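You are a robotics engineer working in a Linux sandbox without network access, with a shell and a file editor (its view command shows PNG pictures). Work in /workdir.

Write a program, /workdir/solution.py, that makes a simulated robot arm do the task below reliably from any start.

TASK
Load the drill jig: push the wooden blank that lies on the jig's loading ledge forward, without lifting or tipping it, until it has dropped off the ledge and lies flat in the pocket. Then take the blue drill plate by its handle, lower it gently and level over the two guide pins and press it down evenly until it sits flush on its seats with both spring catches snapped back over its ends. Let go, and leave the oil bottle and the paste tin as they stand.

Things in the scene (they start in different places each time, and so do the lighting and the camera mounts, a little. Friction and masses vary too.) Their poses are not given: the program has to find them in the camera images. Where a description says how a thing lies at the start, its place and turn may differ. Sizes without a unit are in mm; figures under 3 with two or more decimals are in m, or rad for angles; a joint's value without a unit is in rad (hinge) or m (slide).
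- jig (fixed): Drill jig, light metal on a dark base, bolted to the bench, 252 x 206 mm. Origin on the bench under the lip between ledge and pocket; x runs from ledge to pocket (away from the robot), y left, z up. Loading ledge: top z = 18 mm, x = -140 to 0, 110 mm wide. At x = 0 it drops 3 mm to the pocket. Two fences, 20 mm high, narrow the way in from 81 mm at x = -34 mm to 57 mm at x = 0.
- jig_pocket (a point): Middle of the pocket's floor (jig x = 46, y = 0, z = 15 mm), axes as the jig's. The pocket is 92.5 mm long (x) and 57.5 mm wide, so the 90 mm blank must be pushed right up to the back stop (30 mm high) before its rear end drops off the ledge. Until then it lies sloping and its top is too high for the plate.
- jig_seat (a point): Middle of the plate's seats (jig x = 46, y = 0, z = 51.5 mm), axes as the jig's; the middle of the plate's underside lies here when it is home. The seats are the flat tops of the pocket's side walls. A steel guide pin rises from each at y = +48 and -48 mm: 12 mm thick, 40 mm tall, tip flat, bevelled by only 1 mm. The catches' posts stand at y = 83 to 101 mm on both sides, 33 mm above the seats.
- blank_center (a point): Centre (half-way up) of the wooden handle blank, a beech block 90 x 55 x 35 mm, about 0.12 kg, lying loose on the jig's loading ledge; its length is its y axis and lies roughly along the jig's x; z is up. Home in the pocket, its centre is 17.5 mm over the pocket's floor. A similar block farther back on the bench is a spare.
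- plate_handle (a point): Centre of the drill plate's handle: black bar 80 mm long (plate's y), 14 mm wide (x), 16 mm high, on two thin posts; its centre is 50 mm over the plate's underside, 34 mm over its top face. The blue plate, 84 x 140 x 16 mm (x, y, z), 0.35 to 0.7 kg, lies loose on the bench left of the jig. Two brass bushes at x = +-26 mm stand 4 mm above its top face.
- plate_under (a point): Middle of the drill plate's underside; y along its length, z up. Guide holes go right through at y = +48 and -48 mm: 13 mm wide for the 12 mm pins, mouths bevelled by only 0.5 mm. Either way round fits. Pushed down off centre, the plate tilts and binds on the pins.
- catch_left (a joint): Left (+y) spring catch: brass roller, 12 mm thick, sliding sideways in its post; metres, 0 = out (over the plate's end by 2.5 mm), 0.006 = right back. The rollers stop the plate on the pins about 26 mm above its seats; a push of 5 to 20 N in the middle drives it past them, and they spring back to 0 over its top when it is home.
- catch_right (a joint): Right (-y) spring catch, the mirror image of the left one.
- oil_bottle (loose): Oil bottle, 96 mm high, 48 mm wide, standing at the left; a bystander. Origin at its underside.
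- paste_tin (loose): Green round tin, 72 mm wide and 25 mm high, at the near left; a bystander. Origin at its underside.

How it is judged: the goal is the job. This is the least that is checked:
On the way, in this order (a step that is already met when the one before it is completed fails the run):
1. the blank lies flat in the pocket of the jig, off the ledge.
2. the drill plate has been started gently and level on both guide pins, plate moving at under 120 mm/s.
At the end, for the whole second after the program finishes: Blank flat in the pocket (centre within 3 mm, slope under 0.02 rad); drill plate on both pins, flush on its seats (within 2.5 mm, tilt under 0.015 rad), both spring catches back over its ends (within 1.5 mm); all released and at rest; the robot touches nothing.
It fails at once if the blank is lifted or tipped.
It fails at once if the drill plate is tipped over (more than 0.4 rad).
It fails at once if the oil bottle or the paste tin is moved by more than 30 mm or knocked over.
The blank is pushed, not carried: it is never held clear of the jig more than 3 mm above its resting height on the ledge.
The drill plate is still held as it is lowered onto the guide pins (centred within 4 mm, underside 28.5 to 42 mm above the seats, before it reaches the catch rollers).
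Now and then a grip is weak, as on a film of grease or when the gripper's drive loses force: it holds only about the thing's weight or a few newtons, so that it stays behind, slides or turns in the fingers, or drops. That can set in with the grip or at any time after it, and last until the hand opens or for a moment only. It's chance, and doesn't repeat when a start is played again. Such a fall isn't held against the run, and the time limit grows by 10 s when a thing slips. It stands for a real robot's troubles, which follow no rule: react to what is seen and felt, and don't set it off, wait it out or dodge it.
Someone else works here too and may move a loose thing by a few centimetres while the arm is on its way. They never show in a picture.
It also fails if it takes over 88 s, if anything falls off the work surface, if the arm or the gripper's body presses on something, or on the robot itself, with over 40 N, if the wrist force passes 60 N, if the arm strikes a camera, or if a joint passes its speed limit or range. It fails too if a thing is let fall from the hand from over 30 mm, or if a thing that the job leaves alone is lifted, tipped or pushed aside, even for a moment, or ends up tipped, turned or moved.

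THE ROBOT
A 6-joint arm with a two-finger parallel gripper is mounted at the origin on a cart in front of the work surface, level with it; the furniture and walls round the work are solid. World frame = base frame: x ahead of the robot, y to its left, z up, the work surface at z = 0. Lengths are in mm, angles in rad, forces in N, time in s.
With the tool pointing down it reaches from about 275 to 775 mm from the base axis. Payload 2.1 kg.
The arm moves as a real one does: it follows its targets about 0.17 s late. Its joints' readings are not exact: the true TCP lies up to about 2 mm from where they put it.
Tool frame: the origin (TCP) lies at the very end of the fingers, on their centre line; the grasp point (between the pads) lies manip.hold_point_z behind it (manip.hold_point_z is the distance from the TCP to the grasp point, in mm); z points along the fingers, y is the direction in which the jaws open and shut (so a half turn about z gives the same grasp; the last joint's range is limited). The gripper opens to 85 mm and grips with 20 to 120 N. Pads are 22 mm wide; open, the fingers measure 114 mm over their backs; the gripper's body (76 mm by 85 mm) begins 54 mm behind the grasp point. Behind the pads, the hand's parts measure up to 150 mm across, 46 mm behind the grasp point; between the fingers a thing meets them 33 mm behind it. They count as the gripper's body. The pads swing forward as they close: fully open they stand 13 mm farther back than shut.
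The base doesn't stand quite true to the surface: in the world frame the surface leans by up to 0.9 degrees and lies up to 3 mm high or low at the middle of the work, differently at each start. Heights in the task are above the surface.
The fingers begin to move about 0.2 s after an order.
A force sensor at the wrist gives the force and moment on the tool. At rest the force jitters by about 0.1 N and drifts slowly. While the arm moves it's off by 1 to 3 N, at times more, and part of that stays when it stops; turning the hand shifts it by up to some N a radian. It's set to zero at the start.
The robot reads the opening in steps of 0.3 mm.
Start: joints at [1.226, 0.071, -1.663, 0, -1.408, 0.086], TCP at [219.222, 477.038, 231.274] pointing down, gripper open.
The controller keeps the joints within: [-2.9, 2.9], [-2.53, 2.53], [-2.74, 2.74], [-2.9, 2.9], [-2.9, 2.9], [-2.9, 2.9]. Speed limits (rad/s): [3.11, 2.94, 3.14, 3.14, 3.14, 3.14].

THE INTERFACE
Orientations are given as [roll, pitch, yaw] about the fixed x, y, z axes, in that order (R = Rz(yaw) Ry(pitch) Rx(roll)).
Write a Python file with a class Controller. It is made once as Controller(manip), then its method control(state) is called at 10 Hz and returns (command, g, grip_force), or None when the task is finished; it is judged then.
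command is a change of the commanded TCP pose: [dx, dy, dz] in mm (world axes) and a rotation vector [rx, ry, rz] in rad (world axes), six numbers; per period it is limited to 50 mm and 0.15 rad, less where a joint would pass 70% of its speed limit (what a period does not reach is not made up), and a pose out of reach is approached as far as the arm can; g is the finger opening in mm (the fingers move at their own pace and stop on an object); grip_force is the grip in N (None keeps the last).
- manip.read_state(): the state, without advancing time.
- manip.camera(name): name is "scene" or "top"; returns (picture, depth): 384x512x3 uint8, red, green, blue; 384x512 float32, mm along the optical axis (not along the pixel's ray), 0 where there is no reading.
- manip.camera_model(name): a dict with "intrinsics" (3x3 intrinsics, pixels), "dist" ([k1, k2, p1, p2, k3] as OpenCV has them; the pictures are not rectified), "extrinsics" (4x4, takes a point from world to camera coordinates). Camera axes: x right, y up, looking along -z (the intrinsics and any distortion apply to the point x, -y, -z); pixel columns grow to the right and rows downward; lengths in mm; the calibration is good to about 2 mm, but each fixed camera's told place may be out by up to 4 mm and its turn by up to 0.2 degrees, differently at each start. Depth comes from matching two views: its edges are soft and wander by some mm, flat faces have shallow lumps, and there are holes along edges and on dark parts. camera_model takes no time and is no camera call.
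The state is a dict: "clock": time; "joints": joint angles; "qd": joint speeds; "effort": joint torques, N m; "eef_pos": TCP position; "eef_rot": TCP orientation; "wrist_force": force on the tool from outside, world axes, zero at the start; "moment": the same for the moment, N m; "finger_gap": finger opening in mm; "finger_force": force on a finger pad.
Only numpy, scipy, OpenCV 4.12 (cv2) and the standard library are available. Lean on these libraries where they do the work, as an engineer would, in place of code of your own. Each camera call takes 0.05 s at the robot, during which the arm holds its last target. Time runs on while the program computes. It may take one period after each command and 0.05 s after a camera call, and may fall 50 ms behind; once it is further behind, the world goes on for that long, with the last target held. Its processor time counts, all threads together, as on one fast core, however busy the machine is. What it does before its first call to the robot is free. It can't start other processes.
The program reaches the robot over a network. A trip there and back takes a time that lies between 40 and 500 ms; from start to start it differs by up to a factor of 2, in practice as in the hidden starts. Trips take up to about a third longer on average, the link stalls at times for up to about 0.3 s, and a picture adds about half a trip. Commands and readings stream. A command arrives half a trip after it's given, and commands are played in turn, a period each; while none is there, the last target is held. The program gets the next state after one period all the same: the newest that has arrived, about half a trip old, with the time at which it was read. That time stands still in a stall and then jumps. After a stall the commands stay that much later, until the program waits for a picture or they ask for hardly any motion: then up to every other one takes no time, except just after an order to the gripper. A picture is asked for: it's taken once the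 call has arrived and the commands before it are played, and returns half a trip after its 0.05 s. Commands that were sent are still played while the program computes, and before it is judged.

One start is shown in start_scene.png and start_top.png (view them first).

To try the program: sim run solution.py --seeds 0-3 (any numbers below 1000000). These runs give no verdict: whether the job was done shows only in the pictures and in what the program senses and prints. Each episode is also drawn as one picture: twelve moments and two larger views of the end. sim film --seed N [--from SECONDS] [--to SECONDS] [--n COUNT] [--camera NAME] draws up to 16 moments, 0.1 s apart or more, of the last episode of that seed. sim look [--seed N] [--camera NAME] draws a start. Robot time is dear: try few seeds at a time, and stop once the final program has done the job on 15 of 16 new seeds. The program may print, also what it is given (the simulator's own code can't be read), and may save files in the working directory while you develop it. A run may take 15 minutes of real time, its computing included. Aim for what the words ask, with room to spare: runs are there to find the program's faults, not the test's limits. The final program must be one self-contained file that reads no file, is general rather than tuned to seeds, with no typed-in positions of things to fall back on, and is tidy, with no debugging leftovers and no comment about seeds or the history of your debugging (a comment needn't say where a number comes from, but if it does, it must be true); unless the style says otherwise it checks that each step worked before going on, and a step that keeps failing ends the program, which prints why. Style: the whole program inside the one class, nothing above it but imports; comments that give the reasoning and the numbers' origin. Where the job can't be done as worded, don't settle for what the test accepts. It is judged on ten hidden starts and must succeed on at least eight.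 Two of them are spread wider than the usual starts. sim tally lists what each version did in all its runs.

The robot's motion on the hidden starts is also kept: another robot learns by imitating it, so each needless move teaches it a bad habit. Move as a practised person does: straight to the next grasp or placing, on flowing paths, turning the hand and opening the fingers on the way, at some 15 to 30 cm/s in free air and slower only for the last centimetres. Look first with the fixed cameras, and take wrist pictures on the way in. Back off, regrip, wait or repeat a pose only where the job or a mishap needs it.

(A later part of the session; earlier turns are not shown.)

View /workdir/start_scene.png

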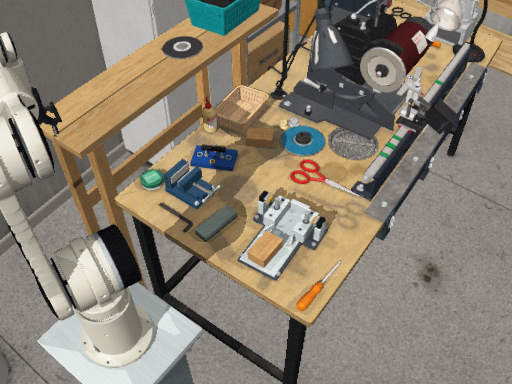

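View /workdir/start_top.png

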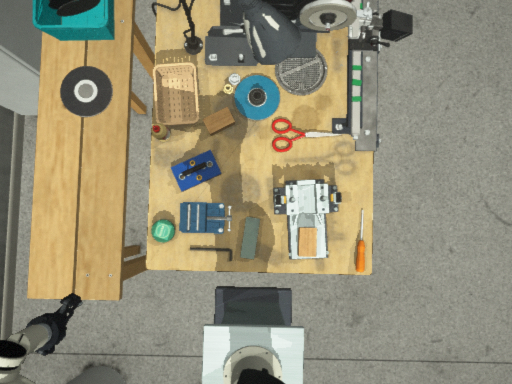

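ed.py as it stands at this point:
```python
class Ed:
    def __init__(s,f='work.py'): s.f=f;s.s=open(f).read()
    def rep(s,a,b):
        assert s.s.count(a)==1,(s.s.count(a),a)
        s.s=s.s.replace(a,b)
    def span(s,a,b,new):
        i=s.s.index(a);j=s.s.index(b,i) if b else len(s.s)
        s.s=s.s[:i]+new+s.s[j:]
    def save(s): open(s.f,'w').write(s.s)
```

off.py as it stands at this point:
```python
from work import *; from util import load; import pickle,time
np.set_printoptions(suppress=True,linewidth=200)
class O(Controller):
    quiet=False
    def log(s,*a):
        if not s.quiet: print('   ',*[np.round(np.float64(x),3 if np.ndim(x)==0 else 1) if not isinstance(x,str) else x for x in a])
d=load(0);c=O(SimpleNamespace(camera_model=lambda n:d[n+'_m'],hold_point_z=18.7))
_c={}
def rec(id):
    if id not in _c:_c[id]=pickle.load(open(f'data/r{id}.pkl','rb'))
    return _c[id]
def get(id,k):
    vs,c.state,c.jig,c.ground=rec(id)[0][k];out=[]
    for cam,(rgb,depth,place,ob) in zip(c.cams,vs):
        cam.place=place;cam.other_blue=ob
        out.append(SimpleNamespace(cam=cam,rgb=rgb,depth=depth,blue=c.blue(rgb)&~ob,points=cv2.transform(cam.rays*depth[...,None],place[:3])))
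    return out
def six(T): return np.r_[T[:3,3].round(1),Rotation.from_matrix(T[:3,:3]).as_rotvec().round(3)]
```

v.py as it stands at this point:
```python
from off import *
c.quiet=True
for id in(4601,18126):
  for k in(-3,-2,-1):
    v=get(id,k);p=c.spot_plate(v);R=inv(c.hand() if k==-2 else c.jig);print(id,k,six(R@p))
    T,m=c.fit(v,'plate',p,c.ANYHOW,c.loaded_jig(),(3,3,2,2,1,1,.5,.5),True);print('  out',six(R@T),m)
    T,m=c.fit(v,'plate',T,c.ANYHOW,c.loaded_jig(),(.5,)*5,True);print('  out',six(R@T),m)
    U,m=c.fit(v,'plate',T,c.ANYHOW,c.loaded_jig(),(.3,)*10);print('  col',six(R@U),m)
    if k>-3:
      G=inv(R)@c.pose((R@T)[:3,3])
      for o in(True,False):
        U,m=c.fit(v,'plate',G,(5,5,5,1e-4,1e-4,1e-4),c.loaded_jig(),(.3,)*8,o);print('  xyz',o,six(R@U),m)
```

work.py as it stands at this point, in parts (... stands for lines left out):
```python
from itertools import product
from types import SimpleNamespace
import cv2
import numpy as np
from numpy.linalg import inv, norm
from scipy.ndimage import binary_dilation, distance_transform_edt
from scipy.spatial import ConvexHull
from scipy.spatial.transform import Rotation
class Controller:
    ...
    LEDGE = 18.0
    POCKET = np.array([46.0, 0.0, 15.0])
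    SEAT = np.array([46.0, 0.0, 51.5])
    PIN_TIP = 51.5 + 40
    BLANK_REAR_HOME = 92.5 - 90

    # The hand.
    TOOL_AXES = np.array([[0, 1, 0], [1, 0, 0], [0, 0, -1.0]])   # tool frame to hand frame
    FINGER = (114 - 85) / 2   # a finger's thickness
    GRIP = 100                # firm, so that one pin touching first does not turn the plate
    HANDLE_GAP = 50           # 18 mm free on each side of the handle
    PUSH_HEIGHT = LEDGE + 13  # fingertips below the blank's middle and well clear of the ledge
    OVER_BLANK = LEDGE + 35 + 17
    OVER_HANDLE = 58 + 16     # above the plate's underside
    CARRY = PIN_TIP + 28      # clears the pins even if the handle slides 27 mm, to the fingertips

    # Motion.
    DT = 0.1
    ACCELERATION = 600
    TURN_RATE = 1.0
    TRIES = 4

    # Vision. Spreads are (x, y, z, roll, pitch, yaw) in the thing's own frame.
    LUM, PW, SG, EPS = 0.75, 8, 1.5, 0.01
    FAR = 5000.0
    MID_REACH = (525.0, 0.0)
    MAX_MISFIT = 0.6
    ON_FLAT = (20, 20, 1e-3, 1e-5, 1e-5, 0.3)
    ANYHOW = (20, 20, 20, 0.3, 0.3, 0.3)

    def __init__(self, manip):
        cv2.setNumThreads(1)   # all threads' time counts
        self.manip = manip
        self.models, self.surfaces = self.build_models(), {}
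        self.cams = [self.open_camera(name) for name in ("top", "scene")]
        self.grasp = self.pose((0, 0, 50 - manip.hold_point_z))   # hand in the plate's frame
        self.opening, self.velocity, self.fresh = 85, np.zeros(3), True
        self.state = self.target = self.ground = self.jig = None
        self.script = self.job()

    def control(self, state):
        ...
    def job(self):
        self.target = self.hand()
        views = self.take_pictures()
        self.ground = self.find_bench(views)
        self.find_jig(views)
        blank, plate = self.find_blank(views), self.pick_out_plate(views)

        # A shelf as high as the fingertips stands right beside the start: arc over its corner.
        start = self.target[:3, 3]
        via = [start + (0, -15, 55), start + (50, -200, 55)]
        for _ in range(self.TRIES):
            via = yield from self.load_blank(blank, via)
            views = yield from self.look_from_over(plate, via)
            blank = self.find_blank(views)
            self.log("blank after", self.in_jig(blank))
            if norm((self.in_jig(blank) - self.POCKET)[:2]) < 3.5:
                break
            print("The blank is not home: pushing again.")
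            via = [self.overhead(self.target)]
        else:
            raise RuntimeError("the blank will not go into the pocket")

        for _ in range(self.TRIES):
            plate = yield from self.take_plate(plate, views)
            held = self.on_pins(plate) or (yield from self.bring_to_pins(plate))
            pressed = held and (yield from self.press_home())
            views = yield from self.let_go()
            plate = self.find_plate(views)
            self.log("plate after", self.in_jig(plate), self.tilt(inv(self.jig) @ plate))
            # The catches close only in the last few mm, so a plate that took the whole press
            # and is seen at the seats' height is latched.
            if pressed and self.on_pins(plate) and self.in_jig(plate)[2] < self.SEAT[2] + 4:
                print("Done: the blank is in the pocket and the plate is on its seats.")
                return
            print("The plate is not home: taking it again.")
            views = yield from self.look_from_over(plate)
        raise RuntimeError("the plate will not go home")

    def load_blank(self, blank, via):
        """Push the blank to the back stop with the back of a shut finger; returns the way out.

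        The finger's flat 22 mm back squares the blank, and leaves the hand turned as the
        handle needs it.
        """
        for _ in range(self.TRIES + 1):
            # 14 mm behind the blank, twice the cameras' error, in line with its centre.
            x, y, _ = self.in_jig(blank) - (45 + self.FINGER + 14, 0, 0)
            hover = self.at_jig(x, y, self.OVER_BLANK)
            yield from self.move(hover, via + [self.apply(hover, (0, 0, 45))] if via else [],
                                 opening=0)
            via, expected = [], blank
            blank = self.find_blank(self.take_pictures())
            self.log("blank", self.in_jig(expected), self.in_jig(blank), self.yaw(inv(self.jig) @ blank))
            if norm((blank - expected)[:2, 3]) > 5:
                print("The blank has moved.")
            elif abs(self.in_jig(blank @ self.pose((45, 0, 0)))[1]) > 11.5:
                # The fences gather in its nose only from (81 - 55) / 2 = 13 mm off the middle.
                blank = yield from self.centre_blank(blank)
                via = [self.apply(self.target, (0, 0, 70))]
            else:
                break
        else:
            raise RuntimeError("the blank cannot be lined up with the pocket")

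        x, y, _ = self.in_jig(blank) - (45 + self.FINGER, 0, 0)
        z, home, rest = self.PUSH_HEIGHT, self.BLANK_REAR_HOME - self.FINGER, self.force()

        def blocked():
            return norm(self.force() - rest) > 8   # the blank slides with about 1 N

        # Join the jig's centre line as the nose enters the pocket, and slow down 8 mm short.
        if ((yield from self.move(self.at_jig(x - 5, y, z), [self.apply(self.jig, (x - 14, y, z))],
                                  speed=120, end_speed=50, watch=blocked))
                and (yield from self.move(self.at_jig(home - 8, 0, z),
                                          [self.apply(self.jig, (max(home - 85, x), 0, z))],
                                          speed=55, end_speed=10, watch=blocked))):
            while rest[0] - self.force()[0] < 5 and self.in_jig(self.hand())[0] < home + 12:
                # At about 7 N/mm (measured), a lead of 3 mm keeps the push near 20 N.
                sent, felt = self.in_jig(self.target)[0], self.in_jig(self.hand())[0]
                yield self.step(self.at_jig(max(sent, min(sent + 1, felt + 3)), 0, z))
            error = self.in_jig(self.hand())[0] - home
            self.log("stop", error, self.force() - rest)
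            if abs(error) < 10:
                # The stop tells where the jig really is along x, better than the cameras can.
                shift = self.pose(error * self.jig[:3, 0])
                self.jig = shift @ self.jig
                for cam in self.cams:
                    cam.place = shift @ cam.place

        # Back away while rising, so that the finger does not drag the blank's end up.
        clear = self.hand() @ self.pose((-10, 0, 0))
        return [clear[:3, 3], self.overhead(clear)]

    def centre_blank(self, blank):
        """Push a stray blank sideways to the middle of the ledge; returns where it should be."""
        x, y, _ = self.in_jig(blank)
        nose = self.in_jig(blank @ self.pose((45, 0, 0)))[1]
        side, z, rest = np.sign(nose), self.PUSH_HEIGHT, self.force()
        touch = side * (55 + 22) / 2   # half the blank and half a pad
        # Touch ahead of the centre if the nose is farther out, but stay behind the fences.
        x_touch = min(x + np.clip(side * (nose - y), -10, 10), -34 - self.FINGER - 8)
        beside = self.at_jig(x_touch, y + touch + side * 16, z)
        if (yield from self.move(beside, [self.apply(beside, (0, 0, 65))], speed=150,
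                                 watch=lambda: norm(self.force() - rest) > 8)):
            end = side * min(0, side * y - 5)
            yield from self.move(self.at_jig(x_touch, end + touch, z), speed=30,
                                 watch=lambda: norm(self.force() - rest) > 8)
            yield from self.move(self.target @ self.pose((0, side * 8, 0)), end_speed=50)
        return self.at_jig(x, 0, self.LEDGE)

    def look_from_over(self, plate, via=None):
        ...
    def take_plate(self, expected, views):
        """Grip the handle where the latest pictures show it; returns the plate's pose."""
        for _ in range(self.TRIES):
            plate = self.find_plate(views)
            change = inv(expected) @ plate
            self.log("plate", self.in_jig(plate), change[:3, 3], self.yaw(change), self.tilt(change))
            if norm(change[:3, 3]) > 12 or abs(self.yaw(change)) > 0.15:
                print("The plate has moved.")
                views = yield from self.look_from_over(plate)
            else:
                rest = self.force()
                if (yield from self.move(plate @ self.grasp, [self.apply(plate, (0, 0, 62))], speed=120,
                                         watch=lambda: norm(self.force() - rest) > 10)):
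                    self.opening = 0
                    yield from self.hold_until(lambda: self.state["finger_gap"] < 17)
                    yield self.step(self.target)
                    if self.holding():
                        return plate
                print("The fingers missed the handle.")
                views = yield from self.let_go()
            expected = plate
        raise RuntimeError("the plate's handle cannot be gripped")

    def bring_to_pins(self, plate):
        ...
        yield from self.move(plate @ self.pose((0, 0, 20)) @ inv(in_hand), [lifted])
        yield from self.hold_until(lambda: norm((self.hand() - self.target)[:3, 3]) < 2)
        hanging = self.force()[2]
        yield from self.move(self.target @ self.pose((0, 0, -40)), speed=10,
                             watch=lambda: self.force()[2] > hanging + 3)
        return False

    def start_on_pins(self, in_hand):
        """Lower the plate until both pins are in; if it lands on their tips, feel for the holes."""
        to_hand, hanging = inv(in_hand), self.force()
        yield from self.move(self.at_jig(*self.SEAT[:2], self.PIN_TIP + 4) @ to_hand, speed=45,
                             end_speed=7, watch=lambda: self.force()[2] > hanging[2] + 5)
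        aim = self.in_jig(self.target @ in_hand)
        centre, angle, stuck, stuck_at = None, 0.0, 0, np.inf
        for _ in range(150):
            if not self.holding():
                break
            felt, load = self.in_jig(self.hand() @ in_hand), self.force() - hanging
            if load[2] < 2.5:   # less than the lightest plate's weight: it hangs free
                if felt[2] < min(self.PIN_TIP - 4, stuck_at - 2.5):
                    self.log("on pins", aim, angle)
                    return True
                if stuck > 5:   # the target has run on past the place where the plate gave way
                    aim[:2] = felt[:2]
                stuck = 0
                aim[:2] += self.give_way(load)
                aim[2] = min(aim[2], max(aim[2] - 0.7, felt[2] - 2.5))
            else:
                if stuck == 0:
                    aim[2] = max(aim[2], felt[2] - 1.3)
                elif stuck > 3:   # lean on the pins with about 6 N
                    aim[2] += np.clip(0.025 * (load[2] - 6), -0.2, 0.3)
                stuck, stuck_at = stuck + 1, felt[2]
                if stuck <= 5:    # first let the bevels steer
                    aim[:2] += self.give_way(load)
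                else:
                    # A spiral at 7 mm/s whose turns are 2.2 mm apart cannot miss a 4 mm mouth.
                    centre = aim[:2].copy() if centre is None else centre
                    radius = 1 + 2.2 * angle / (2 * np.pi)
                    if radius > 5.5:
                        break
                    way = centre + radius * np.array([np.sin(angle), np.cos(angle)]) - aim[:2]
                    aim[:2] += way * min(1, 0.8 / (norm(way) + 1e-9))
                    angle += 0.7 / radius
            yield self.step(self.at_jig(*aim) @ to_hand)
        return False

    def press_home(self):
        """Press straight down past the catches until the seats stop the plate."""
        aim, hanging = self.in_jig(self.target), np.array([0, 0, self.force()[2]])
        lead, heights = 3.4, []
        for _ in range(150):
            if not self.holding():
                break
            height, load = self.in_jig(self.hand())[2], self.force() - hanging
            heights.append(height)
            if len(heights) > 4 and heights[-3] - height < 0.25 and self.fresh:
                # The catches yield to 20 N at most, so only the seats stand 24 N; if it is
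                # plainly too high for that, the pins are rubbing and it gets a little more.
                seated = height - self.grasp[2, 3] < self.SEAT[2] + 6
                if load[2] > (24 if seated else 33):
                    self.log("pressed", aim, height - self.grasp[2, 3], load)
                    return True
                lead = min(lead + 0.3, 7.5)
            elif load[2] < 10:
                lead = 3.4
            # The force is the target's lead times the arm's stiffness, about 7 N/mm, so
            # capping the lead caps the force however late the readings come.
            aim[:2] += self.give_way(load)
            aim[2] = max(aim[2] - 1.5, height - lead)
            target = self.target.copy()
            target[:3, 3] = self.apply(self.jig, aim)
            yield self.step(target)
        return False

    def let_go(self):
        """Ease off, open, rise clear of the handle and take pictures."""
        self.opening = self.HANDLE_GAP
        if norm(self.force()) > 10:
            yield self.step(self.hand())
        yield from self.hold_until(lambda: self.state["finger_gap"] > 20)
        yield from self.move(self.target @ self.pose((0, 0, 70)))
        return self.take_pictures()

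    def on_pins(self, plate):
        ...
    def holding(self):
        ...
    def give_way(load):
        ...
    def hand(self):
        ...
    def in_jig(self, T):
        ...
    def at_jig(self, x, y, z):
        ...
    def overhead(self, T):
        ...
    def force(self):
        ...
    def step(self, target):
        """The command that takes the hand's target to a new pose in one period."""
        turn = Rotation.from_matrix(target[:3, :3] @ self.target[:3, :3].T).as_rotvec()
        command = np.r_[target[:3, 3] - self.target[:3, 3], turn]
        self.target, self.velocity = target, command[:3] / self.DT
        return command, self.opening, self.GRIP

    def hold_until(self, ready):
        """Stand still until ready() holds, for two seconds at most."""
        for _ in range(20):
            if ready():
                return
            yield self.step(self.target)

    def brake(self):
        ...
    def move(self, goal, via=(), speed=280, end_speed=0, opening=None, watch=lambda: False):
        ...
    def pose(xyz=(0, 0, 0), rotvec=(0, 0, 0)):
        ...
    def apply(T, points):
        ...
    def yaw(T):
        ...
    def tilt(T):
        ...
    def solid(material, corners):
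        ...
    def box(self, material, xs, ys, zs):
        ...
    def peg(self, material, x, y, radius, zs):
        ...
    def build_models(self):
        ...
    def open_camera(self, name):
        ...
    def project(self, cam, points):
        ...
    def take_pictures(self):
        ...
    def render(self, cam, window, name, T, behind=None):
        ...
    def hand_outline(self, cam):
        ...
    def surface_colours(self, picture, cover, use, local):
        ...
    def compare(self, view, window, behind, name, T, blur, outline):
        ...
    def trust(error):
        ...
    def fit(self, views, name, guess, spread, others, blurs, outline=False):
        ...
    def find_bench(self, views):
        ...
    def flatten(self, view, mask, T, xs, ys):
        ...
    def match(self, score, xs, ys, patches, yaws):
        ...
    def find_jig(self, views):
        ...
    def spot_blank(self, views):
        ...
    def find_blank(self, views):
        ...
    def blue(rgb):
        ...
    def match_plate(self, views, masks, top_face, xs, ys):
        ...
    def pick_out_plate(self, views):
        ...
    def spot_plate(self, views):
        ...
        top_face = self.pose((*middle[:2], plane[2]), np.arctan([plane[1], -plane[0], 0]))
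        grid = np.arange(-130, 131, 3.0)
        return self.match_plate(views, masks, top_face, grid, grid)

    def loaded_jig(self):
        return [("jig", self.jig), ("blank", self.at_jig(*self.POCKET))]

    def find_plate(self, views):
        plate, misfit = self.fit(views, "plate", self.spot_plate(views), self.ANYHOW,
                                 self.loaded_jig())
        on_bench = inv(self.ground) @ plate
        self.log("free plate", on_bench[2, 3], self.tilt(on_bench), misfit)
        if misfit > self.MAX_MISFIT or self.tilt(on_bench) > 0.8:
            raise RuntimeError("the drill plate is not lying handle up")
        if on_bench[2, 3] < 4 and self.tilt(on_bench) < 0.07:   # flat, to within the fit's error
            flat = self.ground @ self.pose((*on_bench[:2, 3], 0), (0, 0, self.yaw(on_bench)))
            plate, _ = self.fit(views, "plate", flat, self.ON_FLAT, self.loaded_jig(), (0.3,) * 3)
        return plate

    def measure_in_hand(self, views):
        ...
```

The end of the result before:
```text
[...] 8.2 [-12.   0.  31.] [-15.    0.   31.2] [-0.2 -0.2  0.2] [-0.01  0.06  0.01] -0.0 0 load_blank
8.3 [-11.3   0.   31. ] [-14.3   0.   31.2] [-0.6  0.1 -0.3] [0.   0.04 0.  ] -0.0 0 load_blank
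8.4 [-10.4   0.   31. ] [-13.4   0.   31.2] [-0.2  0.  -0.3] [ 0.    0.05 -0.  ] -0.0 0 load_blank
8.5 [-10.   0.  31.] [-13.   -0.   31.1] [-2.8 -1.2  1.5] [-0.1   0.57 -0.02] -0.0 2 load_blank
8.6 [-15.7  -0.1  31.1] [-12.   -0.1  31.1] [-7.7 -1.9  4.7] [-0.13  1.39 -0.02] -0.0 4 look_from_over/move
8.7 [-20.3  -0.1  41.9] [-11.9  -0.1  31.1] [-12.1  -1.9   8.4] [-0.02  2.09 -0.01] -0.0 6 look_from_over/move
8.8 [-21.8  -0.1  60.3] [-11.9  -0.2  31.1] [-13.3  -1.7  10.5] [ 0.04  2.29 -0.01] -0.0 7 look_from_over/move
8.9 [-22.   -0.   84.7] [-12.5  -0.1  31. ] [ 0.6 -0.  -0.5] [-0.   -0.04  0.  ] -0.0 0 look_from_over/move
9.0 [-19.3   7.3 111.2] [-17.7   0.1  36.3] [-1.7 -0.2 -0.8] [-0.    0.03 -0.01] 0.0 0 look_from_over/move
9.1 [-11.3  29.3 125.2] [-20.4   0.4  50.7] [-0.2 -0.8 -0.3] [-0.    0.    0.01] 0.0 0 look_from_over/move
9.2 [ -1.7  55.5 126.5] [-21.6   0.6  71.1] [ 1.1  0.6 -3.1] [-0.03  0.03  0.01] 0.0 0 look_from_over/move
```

```bash
cd /workdir; python3 - <<'E'
from ed import *
e=Ed()
e.rep("    LUM, PW, SG, EPS = 0.75, 8, 1.5, 0.01\n","")
for a,b in(("self.LUM","0.75"),("self.PW","8"),("self.SG","1.5"),("self.EPS","0.01")): e.rep(a,b)
e.rep("    HANDLE_GAP = 50           # 18 mm free on each side of the handle","    HANDLE_GAP = 70           # 28 mm free on each side of the handle")
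e.span("        for _ in range(self.TRIES):\n            via = yield from self.load_blank","    def load_blank",'''        for _ in range(self.TRIES):
            at_stop = yield from self.load_blank(blank, via)
            # Back away while rising, so that the finger does not drag the blank's end up.
            clear = self.hand() @ self.pose((-10, 0, 0))
            via = [clear[:3, 3], self.overhead(clear)]
            if at_stop:
                views = yield from self.look_from_over(plate, via)
                blank, via = self.find_blank(views), [self.overhead(self.target)]
                self.log("blank after", self.in_jig(blank))
                # Its rear end has left the ledge once its centre is half its length past the lip.
                if self.in_jig(blank)[0] > 45:
                    break
            else:
                blank = self.at_jig(self.in_jig(self.hand())[0] + self.FINGER + 45, 0, self.LEDGE)
            print("The blank is not home: pushing again.")
        else:
            raise RuntimeError("the blank will not go into the pocket")

        started = False
        for _ in range(self.TRIES):
            plate = yield from self.take_plate(plate, views)
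            # A plate that fell onto the pins was not started gently: it comes off again.
            started = (started and self.on_pins(plate)) or (yield from self.bring_to_pins(plate))
            pressed = started and (yield from self.press_home())
            views = yield from self.let_go()
            plate = self.find_plate(views)
            self.log("plate after", self.in_jig(plate), self.tilt(inv(self.jig) @ plate))
            # The catches' 2.5 mm of travel is under a pixel, but they are free to close over
            # a plate that took the whole press and is seen at the seats' height.
            if pressed and self.on_pins(plate) and self.in_jig(plate)[2] < self.SEAT[2] + 2.5:
                print("Done: the blank is in the pocket and the plate is on its seats.")
                return
            print("The plate is not home: taking it again.")
            views = yield from self.look_from_over(plate)
        raise RuntimeError("the plate will not go home")

''')
e.rep("shut finger; returns the way out.","shut finger; True if it arrives.")
e.span("        # Join the jig's centre line","    def centre_blank",'''        # Join the jig's centre line as the nose enters the pocket, and slow down 8 mm short.
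        behind = [self.apply(self.jig, (x - 14, y, z))]
        mouth = [self.apply(self.jig, (home - 85, 0, z))] if x < home - 90 else []
        if not ((yield from self.move(self.at_jig(min(x - 5, home - 9), y, z), behind, speed=120,
                                      end_speed=50, watch=blocked))
                and (yield from self.move(self.at_jig(home - 8, 0, z), mouth, speed=55,
                                          end_speed=10, watch=blocked))):
            return False
        while rest[0] - self.force()[0] < 5 and self.in_jig(self.target)[0] < home + 15:
            # At about 7 N/mm (measured), a lead of 3 mm keeps the push near 20 N.
            sent, felt = self.in_jig(self.target)[0], self.in_jig(self.hand())[0]
            yield self.step(self.at_jig(sent + self.fresh * np.clip(felt + 3 - sent, 0.5, 1), 0, z))
        error = self.in_jig(self.hand())[0] - home
        self.log("stop", error, self.force() - rest)
        if abs(error) > 10:
            return False
        # The stop tells where the jig really is along x, better than the cameras can.
        shift = self.pose(error * self.jig[:3, 0])
        self.jig = shift @ self.jig
        for cam in self.cams:
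            cam.place = shift @ cam.place
        return True

''')
e.span("            if norm(change[:3, 3]) > 12","    def start_on_pins",'''            shift = norm(change[:3, 3]) + 40 * abs(self.yaw(change))   # of the handle's ends
            if shift > 70 or change[2, 3] > 8:
                views = yield from self.look_from_over(plate)
            else:
                # If it was moved, get over the handle again before going down beside it.
                via = [self.apply(plate, (0, 0, z)) for z in ((76, 60) if shift > 8 else (60,))]
                rest = self.force()
                if (yield from self.move(plate @ self.grasp, via, speed=120,
                                         watch=lambda: norm(self.force() - rest) > 10)):
                    self.opening = 0
                    yield from self.hold_until(lambda: self.state["finger_gap"] < 17)
                    if self.holding():
                        return plate
                print("The fingers missed the handle.")
                views = yield from self.let_go()
            expected = plate
        raise RuntimeError("the plate's handle cannot be gripped")

    def bring_to_pins(self, plate):
        """Carry the plate over the pins and start it on them; False if it was lost or put down."""
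        if self.in_jig(plate)[2] > 10 and not (yield from self.ease_free(plate)):
            return False
        over_pins = self.at_jig(*self.SEAT[:2], self.CARRY)
        x, y, z = self.in_jig(self.target)
        lifted = self.apply(self.jig, (x, y, max(z + 15, self.CARRY + self.grasp[2, 3])))
        if not (yield from self.move(over_pins @ self.grasp, [lifted],
                                     watch=lambda: not self.holding())):
            yield from self.brake()
        for trust_jaws in (True, False):
            yield self.step(self.target)   # the arm lags; the pictures must show it arrived
            views = self.take_pictures()
            if not self.holding():
                break
            in_hand = self.measure_in_hand(views, trust_jaws)
            if (yield from self.start_on_pins(in_hand)):
                return True
            if not self.holding():
                break
            print("The holes missed the pins.")
            yield from self.move(over_pins @ inv(in_hand), speed=60)
        else:
            yield from self.put_down(in_hand)
            return False
        print("The plate slipped out of the fingers.")
        return False

    def ease_free(self, plate):
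        """Lift a plate that has fallen on something slowly, in case it is caught there."""
        x, y, z = self.in_jig(plate)
        rise = 10
        if norm((x, y) - self.SEAT[:2]) < 100:   # a pin may be in one of its holes
            rise = max(rise, self.PIN_TIP + 4 + 48 * self.tilt(plate) - z)
        aim = self.in_jig(self.target)
        clear = aim[2] + rise
        for _ in range(int(rise) + 15):
            height = self.in_jig(self.hand())[2]
            if height > clear or not self.holding():
                return self.holding()
            aim[:2] += self.give_way(self.force())
            aim[2] = min(aim[2] + 2, height + 4.5)
            yield self.shift_to(aim)
        print("The plate is caught.")
        return False

    def put_down(self, in_hand):
        """Set the plate back on the bench where it lay, so that it can be gripped afresh."""
        low, high = (self.plate_place @ self.pose((0, 0, z)) @ inv(in_hand)
                     for z in (15, self.CARRY))
        yield from self.move(low, [high[:3, 3]], speed=200, end_speed=10)
        yield from self.hold_until(lambda: norm((self.hand() - self.target)[:3, 3]) < 2)
        hanging = self.force()[2]
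        yield from self.move(low @ self.pose((0, 0, -35)), speed=8,
                             watch=lambda: self.force()[2] > hanging + 3)

''')
e.rep("self.pick_out_plate(views)\n","self.pick_out_plate(views)\n        self.plate_place = plate\n")
e.rep("self.ground = self.jig = None","self.ground = self.jig = self.plate_place = None")
e.rep("self.PIN_TIP + 4) @ to_hand, speed=45,","self.PIN_TIP + 4) @ to_hand, speed=50,")
e.rep("            if load[2] < 2.5:   # less","            if load[2] < (1.5 if stuck else 2.8):   # less")
e.rep("aim[2] = min(aim[2], max(aim[2] - 0.7, felt[2] - 2.5))","aim[2] -= self.fresh * np.clip(aim[2] - felt[2] + 2.5, 0.4, 0.8)")
e.rep("with about 6 N","with about 7 N");e.rep("(load[2] - 6)","(load[2] - 7)")
e.rep('''            target = self.target.copy()
            target[:3, 3] = self.apply(self.jig, aim)
            yield self.step(target)
''',"            yield self.shift_to(aim)\n")
e.rep("    def hold_until",'''    def shift_to(self, xyz):
        """The command for a place in the jig's frame, without turning the hand."""
        target = self.target.copy()
        target[:3, 3] = self.apply(self.jig, xyz)
        return self.step(target)

    def hold_until''')
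e.rep("self.pose((0, 0, 70)))\n        return self.take","self.pose((0, 0, 60)))\n        return self.take")
e.rep("        self.opening = self.HANDLE_GAP\n        if norm","        self.opening = max(self.opening, 45)\n        if norm")
e.span("    def find_plate",None,'''    def fit_plate(self, views, guess, spread):
        """The blue outline pulls the fit in from afar; the colours then sharpen it."""
        others = self.loaded_jig()
        guess, misfit = self.fit(views, "plate", guess, spread, others, (3, 2, 1, 1), outline=True)
        return self.fit(views, "plate", guess, spread, others, (0.3,) * 6)[0], misfit

    def find_plate(self, views):
        """The plate's pose wherever it lies; if on the bench or the pins, they set its lean."""
        plate, misfit = self.fit_plate(views, self.spot_plate(views), self.ANYHOW)
        on_bench = inv(self.ground) @ plate
        self.log("free plate", on_bench[2, 3], self.tilt(on_bench), misfit)
        if misfit > self.MAX_MISFIT or self.tilt(on_bench) > 0.8:
            raise RuntimeError("the drill plate is not lying handle up")
        if self.on_pins(plate):
            guess = self.at_jig(*self.SEAT[:2], self.in_jig(plate)[2])
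            plate, _ = self.fit(views, "plate", guess, (0.2, 0.2, 10, 1e-4, 1e-4, 1e-4),
                                self.loaded_jig(), (0.3,) * 4)
        elif on_bench[2, 3] < 4 and self.tilt(on_bench) < 0.08:
            guess = self.ground @ self.pose((*on_bench[:2, 3], 0), (0, 0, self.yaw(on_bench)))
            plate, _ = self.fit(views, "plate", guess, self.ON_FLAT, self.loaded_jig(), (0.3,) * 2)
        # Either way round fits; the last joint's range ends 1.33 rad left of the arm's bearing.
        if self.yaw(plate) - np.arctan2(plate[1, 3], plate[0, 3]) > 1.15:
            plate = plate @ self.pose(rotvec=(0, 0, np.pi))
        return plate

    def measure_in_hand(self, views, trust_jaws):
        """The plate's pose in the hand's frame.

        The jaws fix its x, pitch and yaw better than they can be seen, and its roll too unless
        it has slipped. After a miss, nothing is taken on trust.
        """
        hand, rough = self.hand(), self.spot_plate(views)
        if not trust_jaws:
            return inv(hand) @ self.fit_plate(views, rough, self.ANYHOW)[0]
        seen = inv(hand) @ rough
        guess = hand @ self.pose((0, *seen[1:3, 3]), (-np.arcsin(seen[1, 2]), 0, 0))
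        seen = inv(hand) @ self.fit_plate(views, guess, (0.05, 20, 20, 0.3, 1e-4, 1e-4))[0]
        self.log("in hand", seen[:3, 3], -seen[1, 2])
        if self.tilt(seen) < 0.03:
            plate, _ = self.fit(views, "plate", hand @ self.pose(seen[:3, 3]),
                                (0.05, 5, 5, 1e-4, 1e-4, 1e-4), self.loaded_jig(), (0.3,) * 3)
            seen = inv(hand) @ plate
            self.log("in hand", seen[:3, 3])
        return seen
''')
e.save()
E
cat work.py devtail.txt > dev.py; sim run dev.py --seeds 2-7
```

```text
seed 2: ran (25.61 s, 1.51 s of it while the program computed)
  peaks (forces smoothed over 0.04 s; joint_speed as a share of its limit): {'wrist_N': 25.72, 'joint_speed': 0.27}; upsets: ['plate was moved 19 mm at 9.8 s']
  printed:
    id 18126
    0.4 jig [ 566.1 -125.6   -0.9] -0.123 0.182
    0.4 jig [ 560.8 -122.6   -0.9] -0.123 0.187
    4.3 blank [-85.5   3.1  18. ] [-85.9   3.7  18. ] -0.113
    8.7 stop -0.694 [-9.8 -2.   6.1]
    10.9 blank after [46.9  0.1 15. ]
    10.9 plate score 0.549
    10.9 free plate -0.481 0.004 0.153
    10.9 plate [ 83.9 231.1   0. ] [ 16.8 -11.9  -0. ] -0.076 0.0
    14.7 plate score 0.418
    14.7 in hand [  0.    1.2 -33. ] -0.017
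    14.7 in hand [  0.1   1.2 -32.9]
    17.5 on pins [45.9  0.  85.3] 0.0
    22.5 pressed [45.2 -0.5 80.9] 53.317 [-7.9  0.7 24.7]
    23.9 plate score 0.409
    23.9 free plate 52.288 0.036 0.203
    23.9 plate after [45.9  0.2 51.9] 0.0
    Done: the blank is in the pocket and the plate is on its seats.
seed 3: stopped at 27.09 s: the force at the wrist passed 60 N (27.09 s, 1.8 s of it while the program computed)
  peaks (forces smoothed over 0.04 s; joint_speed as a share of its limit): {'wrist_N': 62.62, 'joint_speed': 0.3}; upsets: ['plate was moved 25 mm at 9.8 s']
  printed:
    id 9826
    0.3 jig [ 554.7 -182.2   -1.5] 0.028 0.099
    0.3 jig [ 554.2 -180.    -1.5] 0.026 0.101
    4.5 blank [-89.5  -0.5  18. ] [-90.1  -0.2  18. ] -0.081
    8.9 stop -0.432 [-5.5  0.7  3.1]
    11.3 blank after [46.7  0.6 15. ]
    11.3 plate score 0.538
    11.3 free plate -2.034 0.013 0.142
    11.3 plate [115.  326.5   0. ] [-8.8 23.6 -0. ] -0.03 0.0
    15.4 plate score 0.394
    15.4 in hand [  0.   -0.9 -32.2] -0.027
    15.4 in hand [  0.   -1.  -31.6]
    17.9 on pins [45.9  0.  85.5] 0.0
    22.3 pressed [44.8  1.3 79.3] 52.002 [-8.9  3.9 25.2]
    23.7 plate score 0.38
    23.7 free plate 56.404 0.026 0.527
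    23.7 plate after [42.  -1.8 56.4] 0.026
    The plate is not home: taking it again.
    24.6 plate score 0.37
    24.6 free plate 67.38 0.045 0.549
    24.6 plate [33.4 -5.6 67.4] [-8.6 -4.1 10.8] -0.01 0.02
    25.5 plate score 0.354
    25.5 free plate 41.674 0.054 0.293
    25.5 plate [53.6  4.8 41.7] [ 20.5  11.7 -24.9] 0.003 0.009
seed 4: ran (40.21 s, 1.65 s of it while the program computed)
  peaks (forces smoothed over 0.04 s; joint_speed as a share of its limit): {'wrist_N': 24.99, 'joint_speed': 0.26}
  printed:
    id 9845
    0.3 jig [ 592.4 -152.7    0.3] -0.128 0.108
    0.3 jig [ 595.6 -151.8    0.2] -0.125 0.097
    4.5 blank [-86.   -1.4  18. ] [-86.5  -1.3  18. ] -0.072
    9.2 stop 3.695 [-7.9  1.3  5.2]
    11.6 blank after [47.   0.6 15. ]
    11.6 plate score 0.491
    11.6 free plate 0.146 0.188 0.366
    11.6 plate [ 39.  323.3   0.1] [6.  4.8 0.1] -0.013 0.188
    15.6 plate score 0.343
    15.6 in hand [  0.1  -2.8 -26.5] -0.011
    15.6 in hand [  0.2  -3.1 -26.3]
    The holes missed the pins.
    29.3 plate score 0.356
    32.2 on pins [46.2  0.  83. ] 0.0
    37.1 pressed [42.5  4.5 79.7] 52.362 [ 0.9  3.5 26.1]
    38.6 plate score 0.385
    38.6 free plate 51.942 0.072 0.353
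    38.6 plate after [46.1 -0.4 52.4] 0.0
    Done: the blank is in the pocket and the plate is on its seats.
seed 5: ran (25.31 s, 1.49 s of it while the program computed)
  peaks (forces smoothed over 0.04 s; joint_speed as a share of its limit): {'wrist_N': 27.11, 'joint_speed': 0.28}
  printed:
    id 9178
    0.3 jig [ 563.1 -127.7    1.6] -0.064 0.127
    0.3 jig [ 563.  -129.8    1.6] -0.065 0.127
    0.3 plate score 0.536
    4.3 blank [-88.9  -1.1  18. ] [-89.9  -0.6  18. ] -0.111
    8.9 stop 1.768 [-9.4  1.4  6.1]
    11.1 blank after [46.2  0.3 15. ]
    11.1 plate score 0.515
    11.1 free plate -2.692 0.032 0.237
    11.1 plate [ 61.6 264.9   0. ] [ 2.9  2.4 -0. ] 0.016 0.0
    14.7 plate score 0.401
    14.7 in hand [  0.1   0.5 -33.2] -0.026
    14.7 in hand [  0.1   0.4 -32.8]
    17.5 on pins [46.   0.  85.2] 0.0
    22.3 pressed [45.3 -0.2 80.1] 52.492 [-8.6  2.  24.3]
    23.7 plate score 0.381
    23.7 free plate 50.456 0.03 0.21
    23.7 plate after [46.2 -0.2 51. ] 0.0
    Done: the blank is in the pocket and the plate is on its seats.
seed 6: ran (25.67 s, 1.46 s of it while the program computed)
  peaks (forces smoothed over 0.04 s; joint_speed as a share of its limit): {'wrist_N': 33.46, 'joint_speed': 0.28}
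  printed:
    id 20579
    0.3 jig [ 562.  -140.2    2.4] -0.034 0.122
    0.3 jig [ 564.4 -136.4    2.4] -0.038 0.102
    0.3 plate score 0.503
    4.5 blank [-83.4   1.8  18. ] [-83.6   2.4  18. ] -0.044
    8.6 stop -2.093 [-6.6  1.5  5. ]
    10.8 blank after [47.   0.5 15. ]
    10.8 plate score 0.474
    10.8 free plate -2.567 0.007 0.314
    10.8 plate [ 57.3 251.6   0. ] [ 1.5  1.6 -0. ] -0.036 0.0
    14.5 plate score 0.355
    14.5 in hand [  0.1  -1.2 -31.4] -0.026
    14.5 in hand [  0.1  -1.4 -31. ]
    17.2 on pins [46.  0. 85.] 0.0
    22.5 pressed [45.   1.6 79.7] 52.662 [-9.   3.5 27.5]
    24.1 plate score 0.328
    24.1 free plate 50.706 0.079 0.359
    24.1 plate after [46.3 -0.6 52.3] 0.0
    Done: the blank is in the pocket and the plate is on its seats.
seed 7: ran (24.5 s, 1.37 s of it while the program computed)
  peaks (forces smoothed over 0.04 s; joint_speed as a share of its limit): {'wrist_N': 31.52, 'joint_speed': 0.28}
  printed:
    id 13537
    0.3 jig [ 569.2 -181.    -0.4] -0.08 0.101
    0.3 jig [ 564.1 -182.2   -0.5] -0.086 0.097
    4.4 blank [-87.8   4.6  18. ] [-88.6   5.   18. ] 0.078
    8.7 stop -0.132 [-6.7  1.6  4. ]
    11.0 blank after [46.8 -0.3 15. ]
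    11.0 plate score 0.477
    11.0 free plate -1.017 0.016 0.322
    11.0 plate [ 64.4 280.7   0. ] [ 4.4  2.8 -0. ] -0.039 0.0
    14.9 plate score 0.354
    14.9 in hand [  0.    0.2 -32. ] -0.022
    14.9 in hand [  0.1   0.1 -31.6]
    17.3 on pins [46.  -0.  85.5] 0.0
    21.6 pressed [45.2  0.  79. ] 51.65 [-10.    2.9  28.3]
    22.9 plate score 0.325
    22.9 free plate 50.565 0.033 0.419
    22.9 plate after [46.3 -0.3 51.3] 0.0
    Done: the blank is in the pocket and the plate is on its seats.
seed 2 drawn, picture: /workdir/pics/film_16_2.png
seed 3 drawn, picture: /workdir/pics/film_16_3.png
seed 4 drawn, picture: /workdir/pics/film_16_4.png
seed 5 drawn, picture: /workdir/pics/film_16_5.png
seed 6 drawn, picture: /workdir/pics/film_16_6.png
seed 7 drawn, picture: /workdir/pics/film_16_7.png
6 run
```

```bash
cd /workdir; cat > v.py <<'E'
from off import *
cols=[];c.quiet=True
for id in(9845,20579,13537):
  for k in(2,-1):
    v=get(id,k);col=[];p=c.spot_plate(v)
    for w in v:
      u,vv=c.project(w.cam,p[:3,3])[0].astype(int);win=np.s_[vv-45:vv+35,u-40:u+40]
      col+=[w.rgb[win][...,::-1],np.dstack([w.blue[win]*255,c.hand_outline(w.cam)[win]*150,w.cam.other_blue[win]*220])]
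      h=cv2.cvtColor(w.rgb[win],cv2.COLOR_RGB2HSV);m=cv2.erode(c.blue(w.rgb[win]).astype('uint8'),np.ones((3,3)))>0
      print(id,k,np.percentile(h[m],[5,50,95],axis=0).T.round(2).tolist())
    cols.append(np.vstack(col))
cv2.imwrite('b.png',cv2.resize(np.hstack(cols).clip(0,255).astype('uint8'),None,fx=4,fy=4,interpolation=cv2.INTER_CUBIC))
E
python3 v.py
```

View /workdir/b.png

```text
9845 2 [[211.93, 213.49, 214.97], [0.75, 0.78, 0.8], [94.25, 134.02, 216.25]]
9845 2 [[210.38, 216.11, 220.19], [0.46, 0.58, 0.67], [90.57, 118.28, 200.64]]
9845 -1 [[212.0, 212.62, 214.68], [0.72, 0.77, 0.78], [121.91, 204.25, 209.74]]
9845 -1 [[214.29, 217.23, 219.72], [0.49, 0.58, 0.68], [92.85, 120.06, 199.77]]
20579 2 [[209.33, 219.81, 222.52], [0.43, 0.64, 0.66], [89.03, 146.46, 157.04]]
20579 2 [[208.75, 218.88, 221.98], [0.53, 0.61, 0.7], [99.97, 132.34, 179.33]]
20579 -1 [[218.71, 219.34, 220.33], [0.62, 0.63, 0.64], [143.51, 152.67, 154.5]]
20579 -1 [[218.95, 220.27, 224.65], [0.49, 0.62, 0.65], [98.16, 159.49, 180.58]]
13537 2 [[215.9, 216.64, 217.67], [0.75, 0.79, 0.82], [62.45, 143.39, 183.75]]
13537 2 [[210.09, 219.08, 224.11], [0.47, 0.67, 0.7], [68.51, 162.01, 207.63]]
13537 -1 [[215.63, 216.47, 217.42], [0.76, 0.8, 0.82], [77.51, 149.54, 182.48]]
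13537 -1 [[217.44, 218.89, 223.91], [0.46, 0.68, 0.71], [76.54, 172.8, 212.52]]
```

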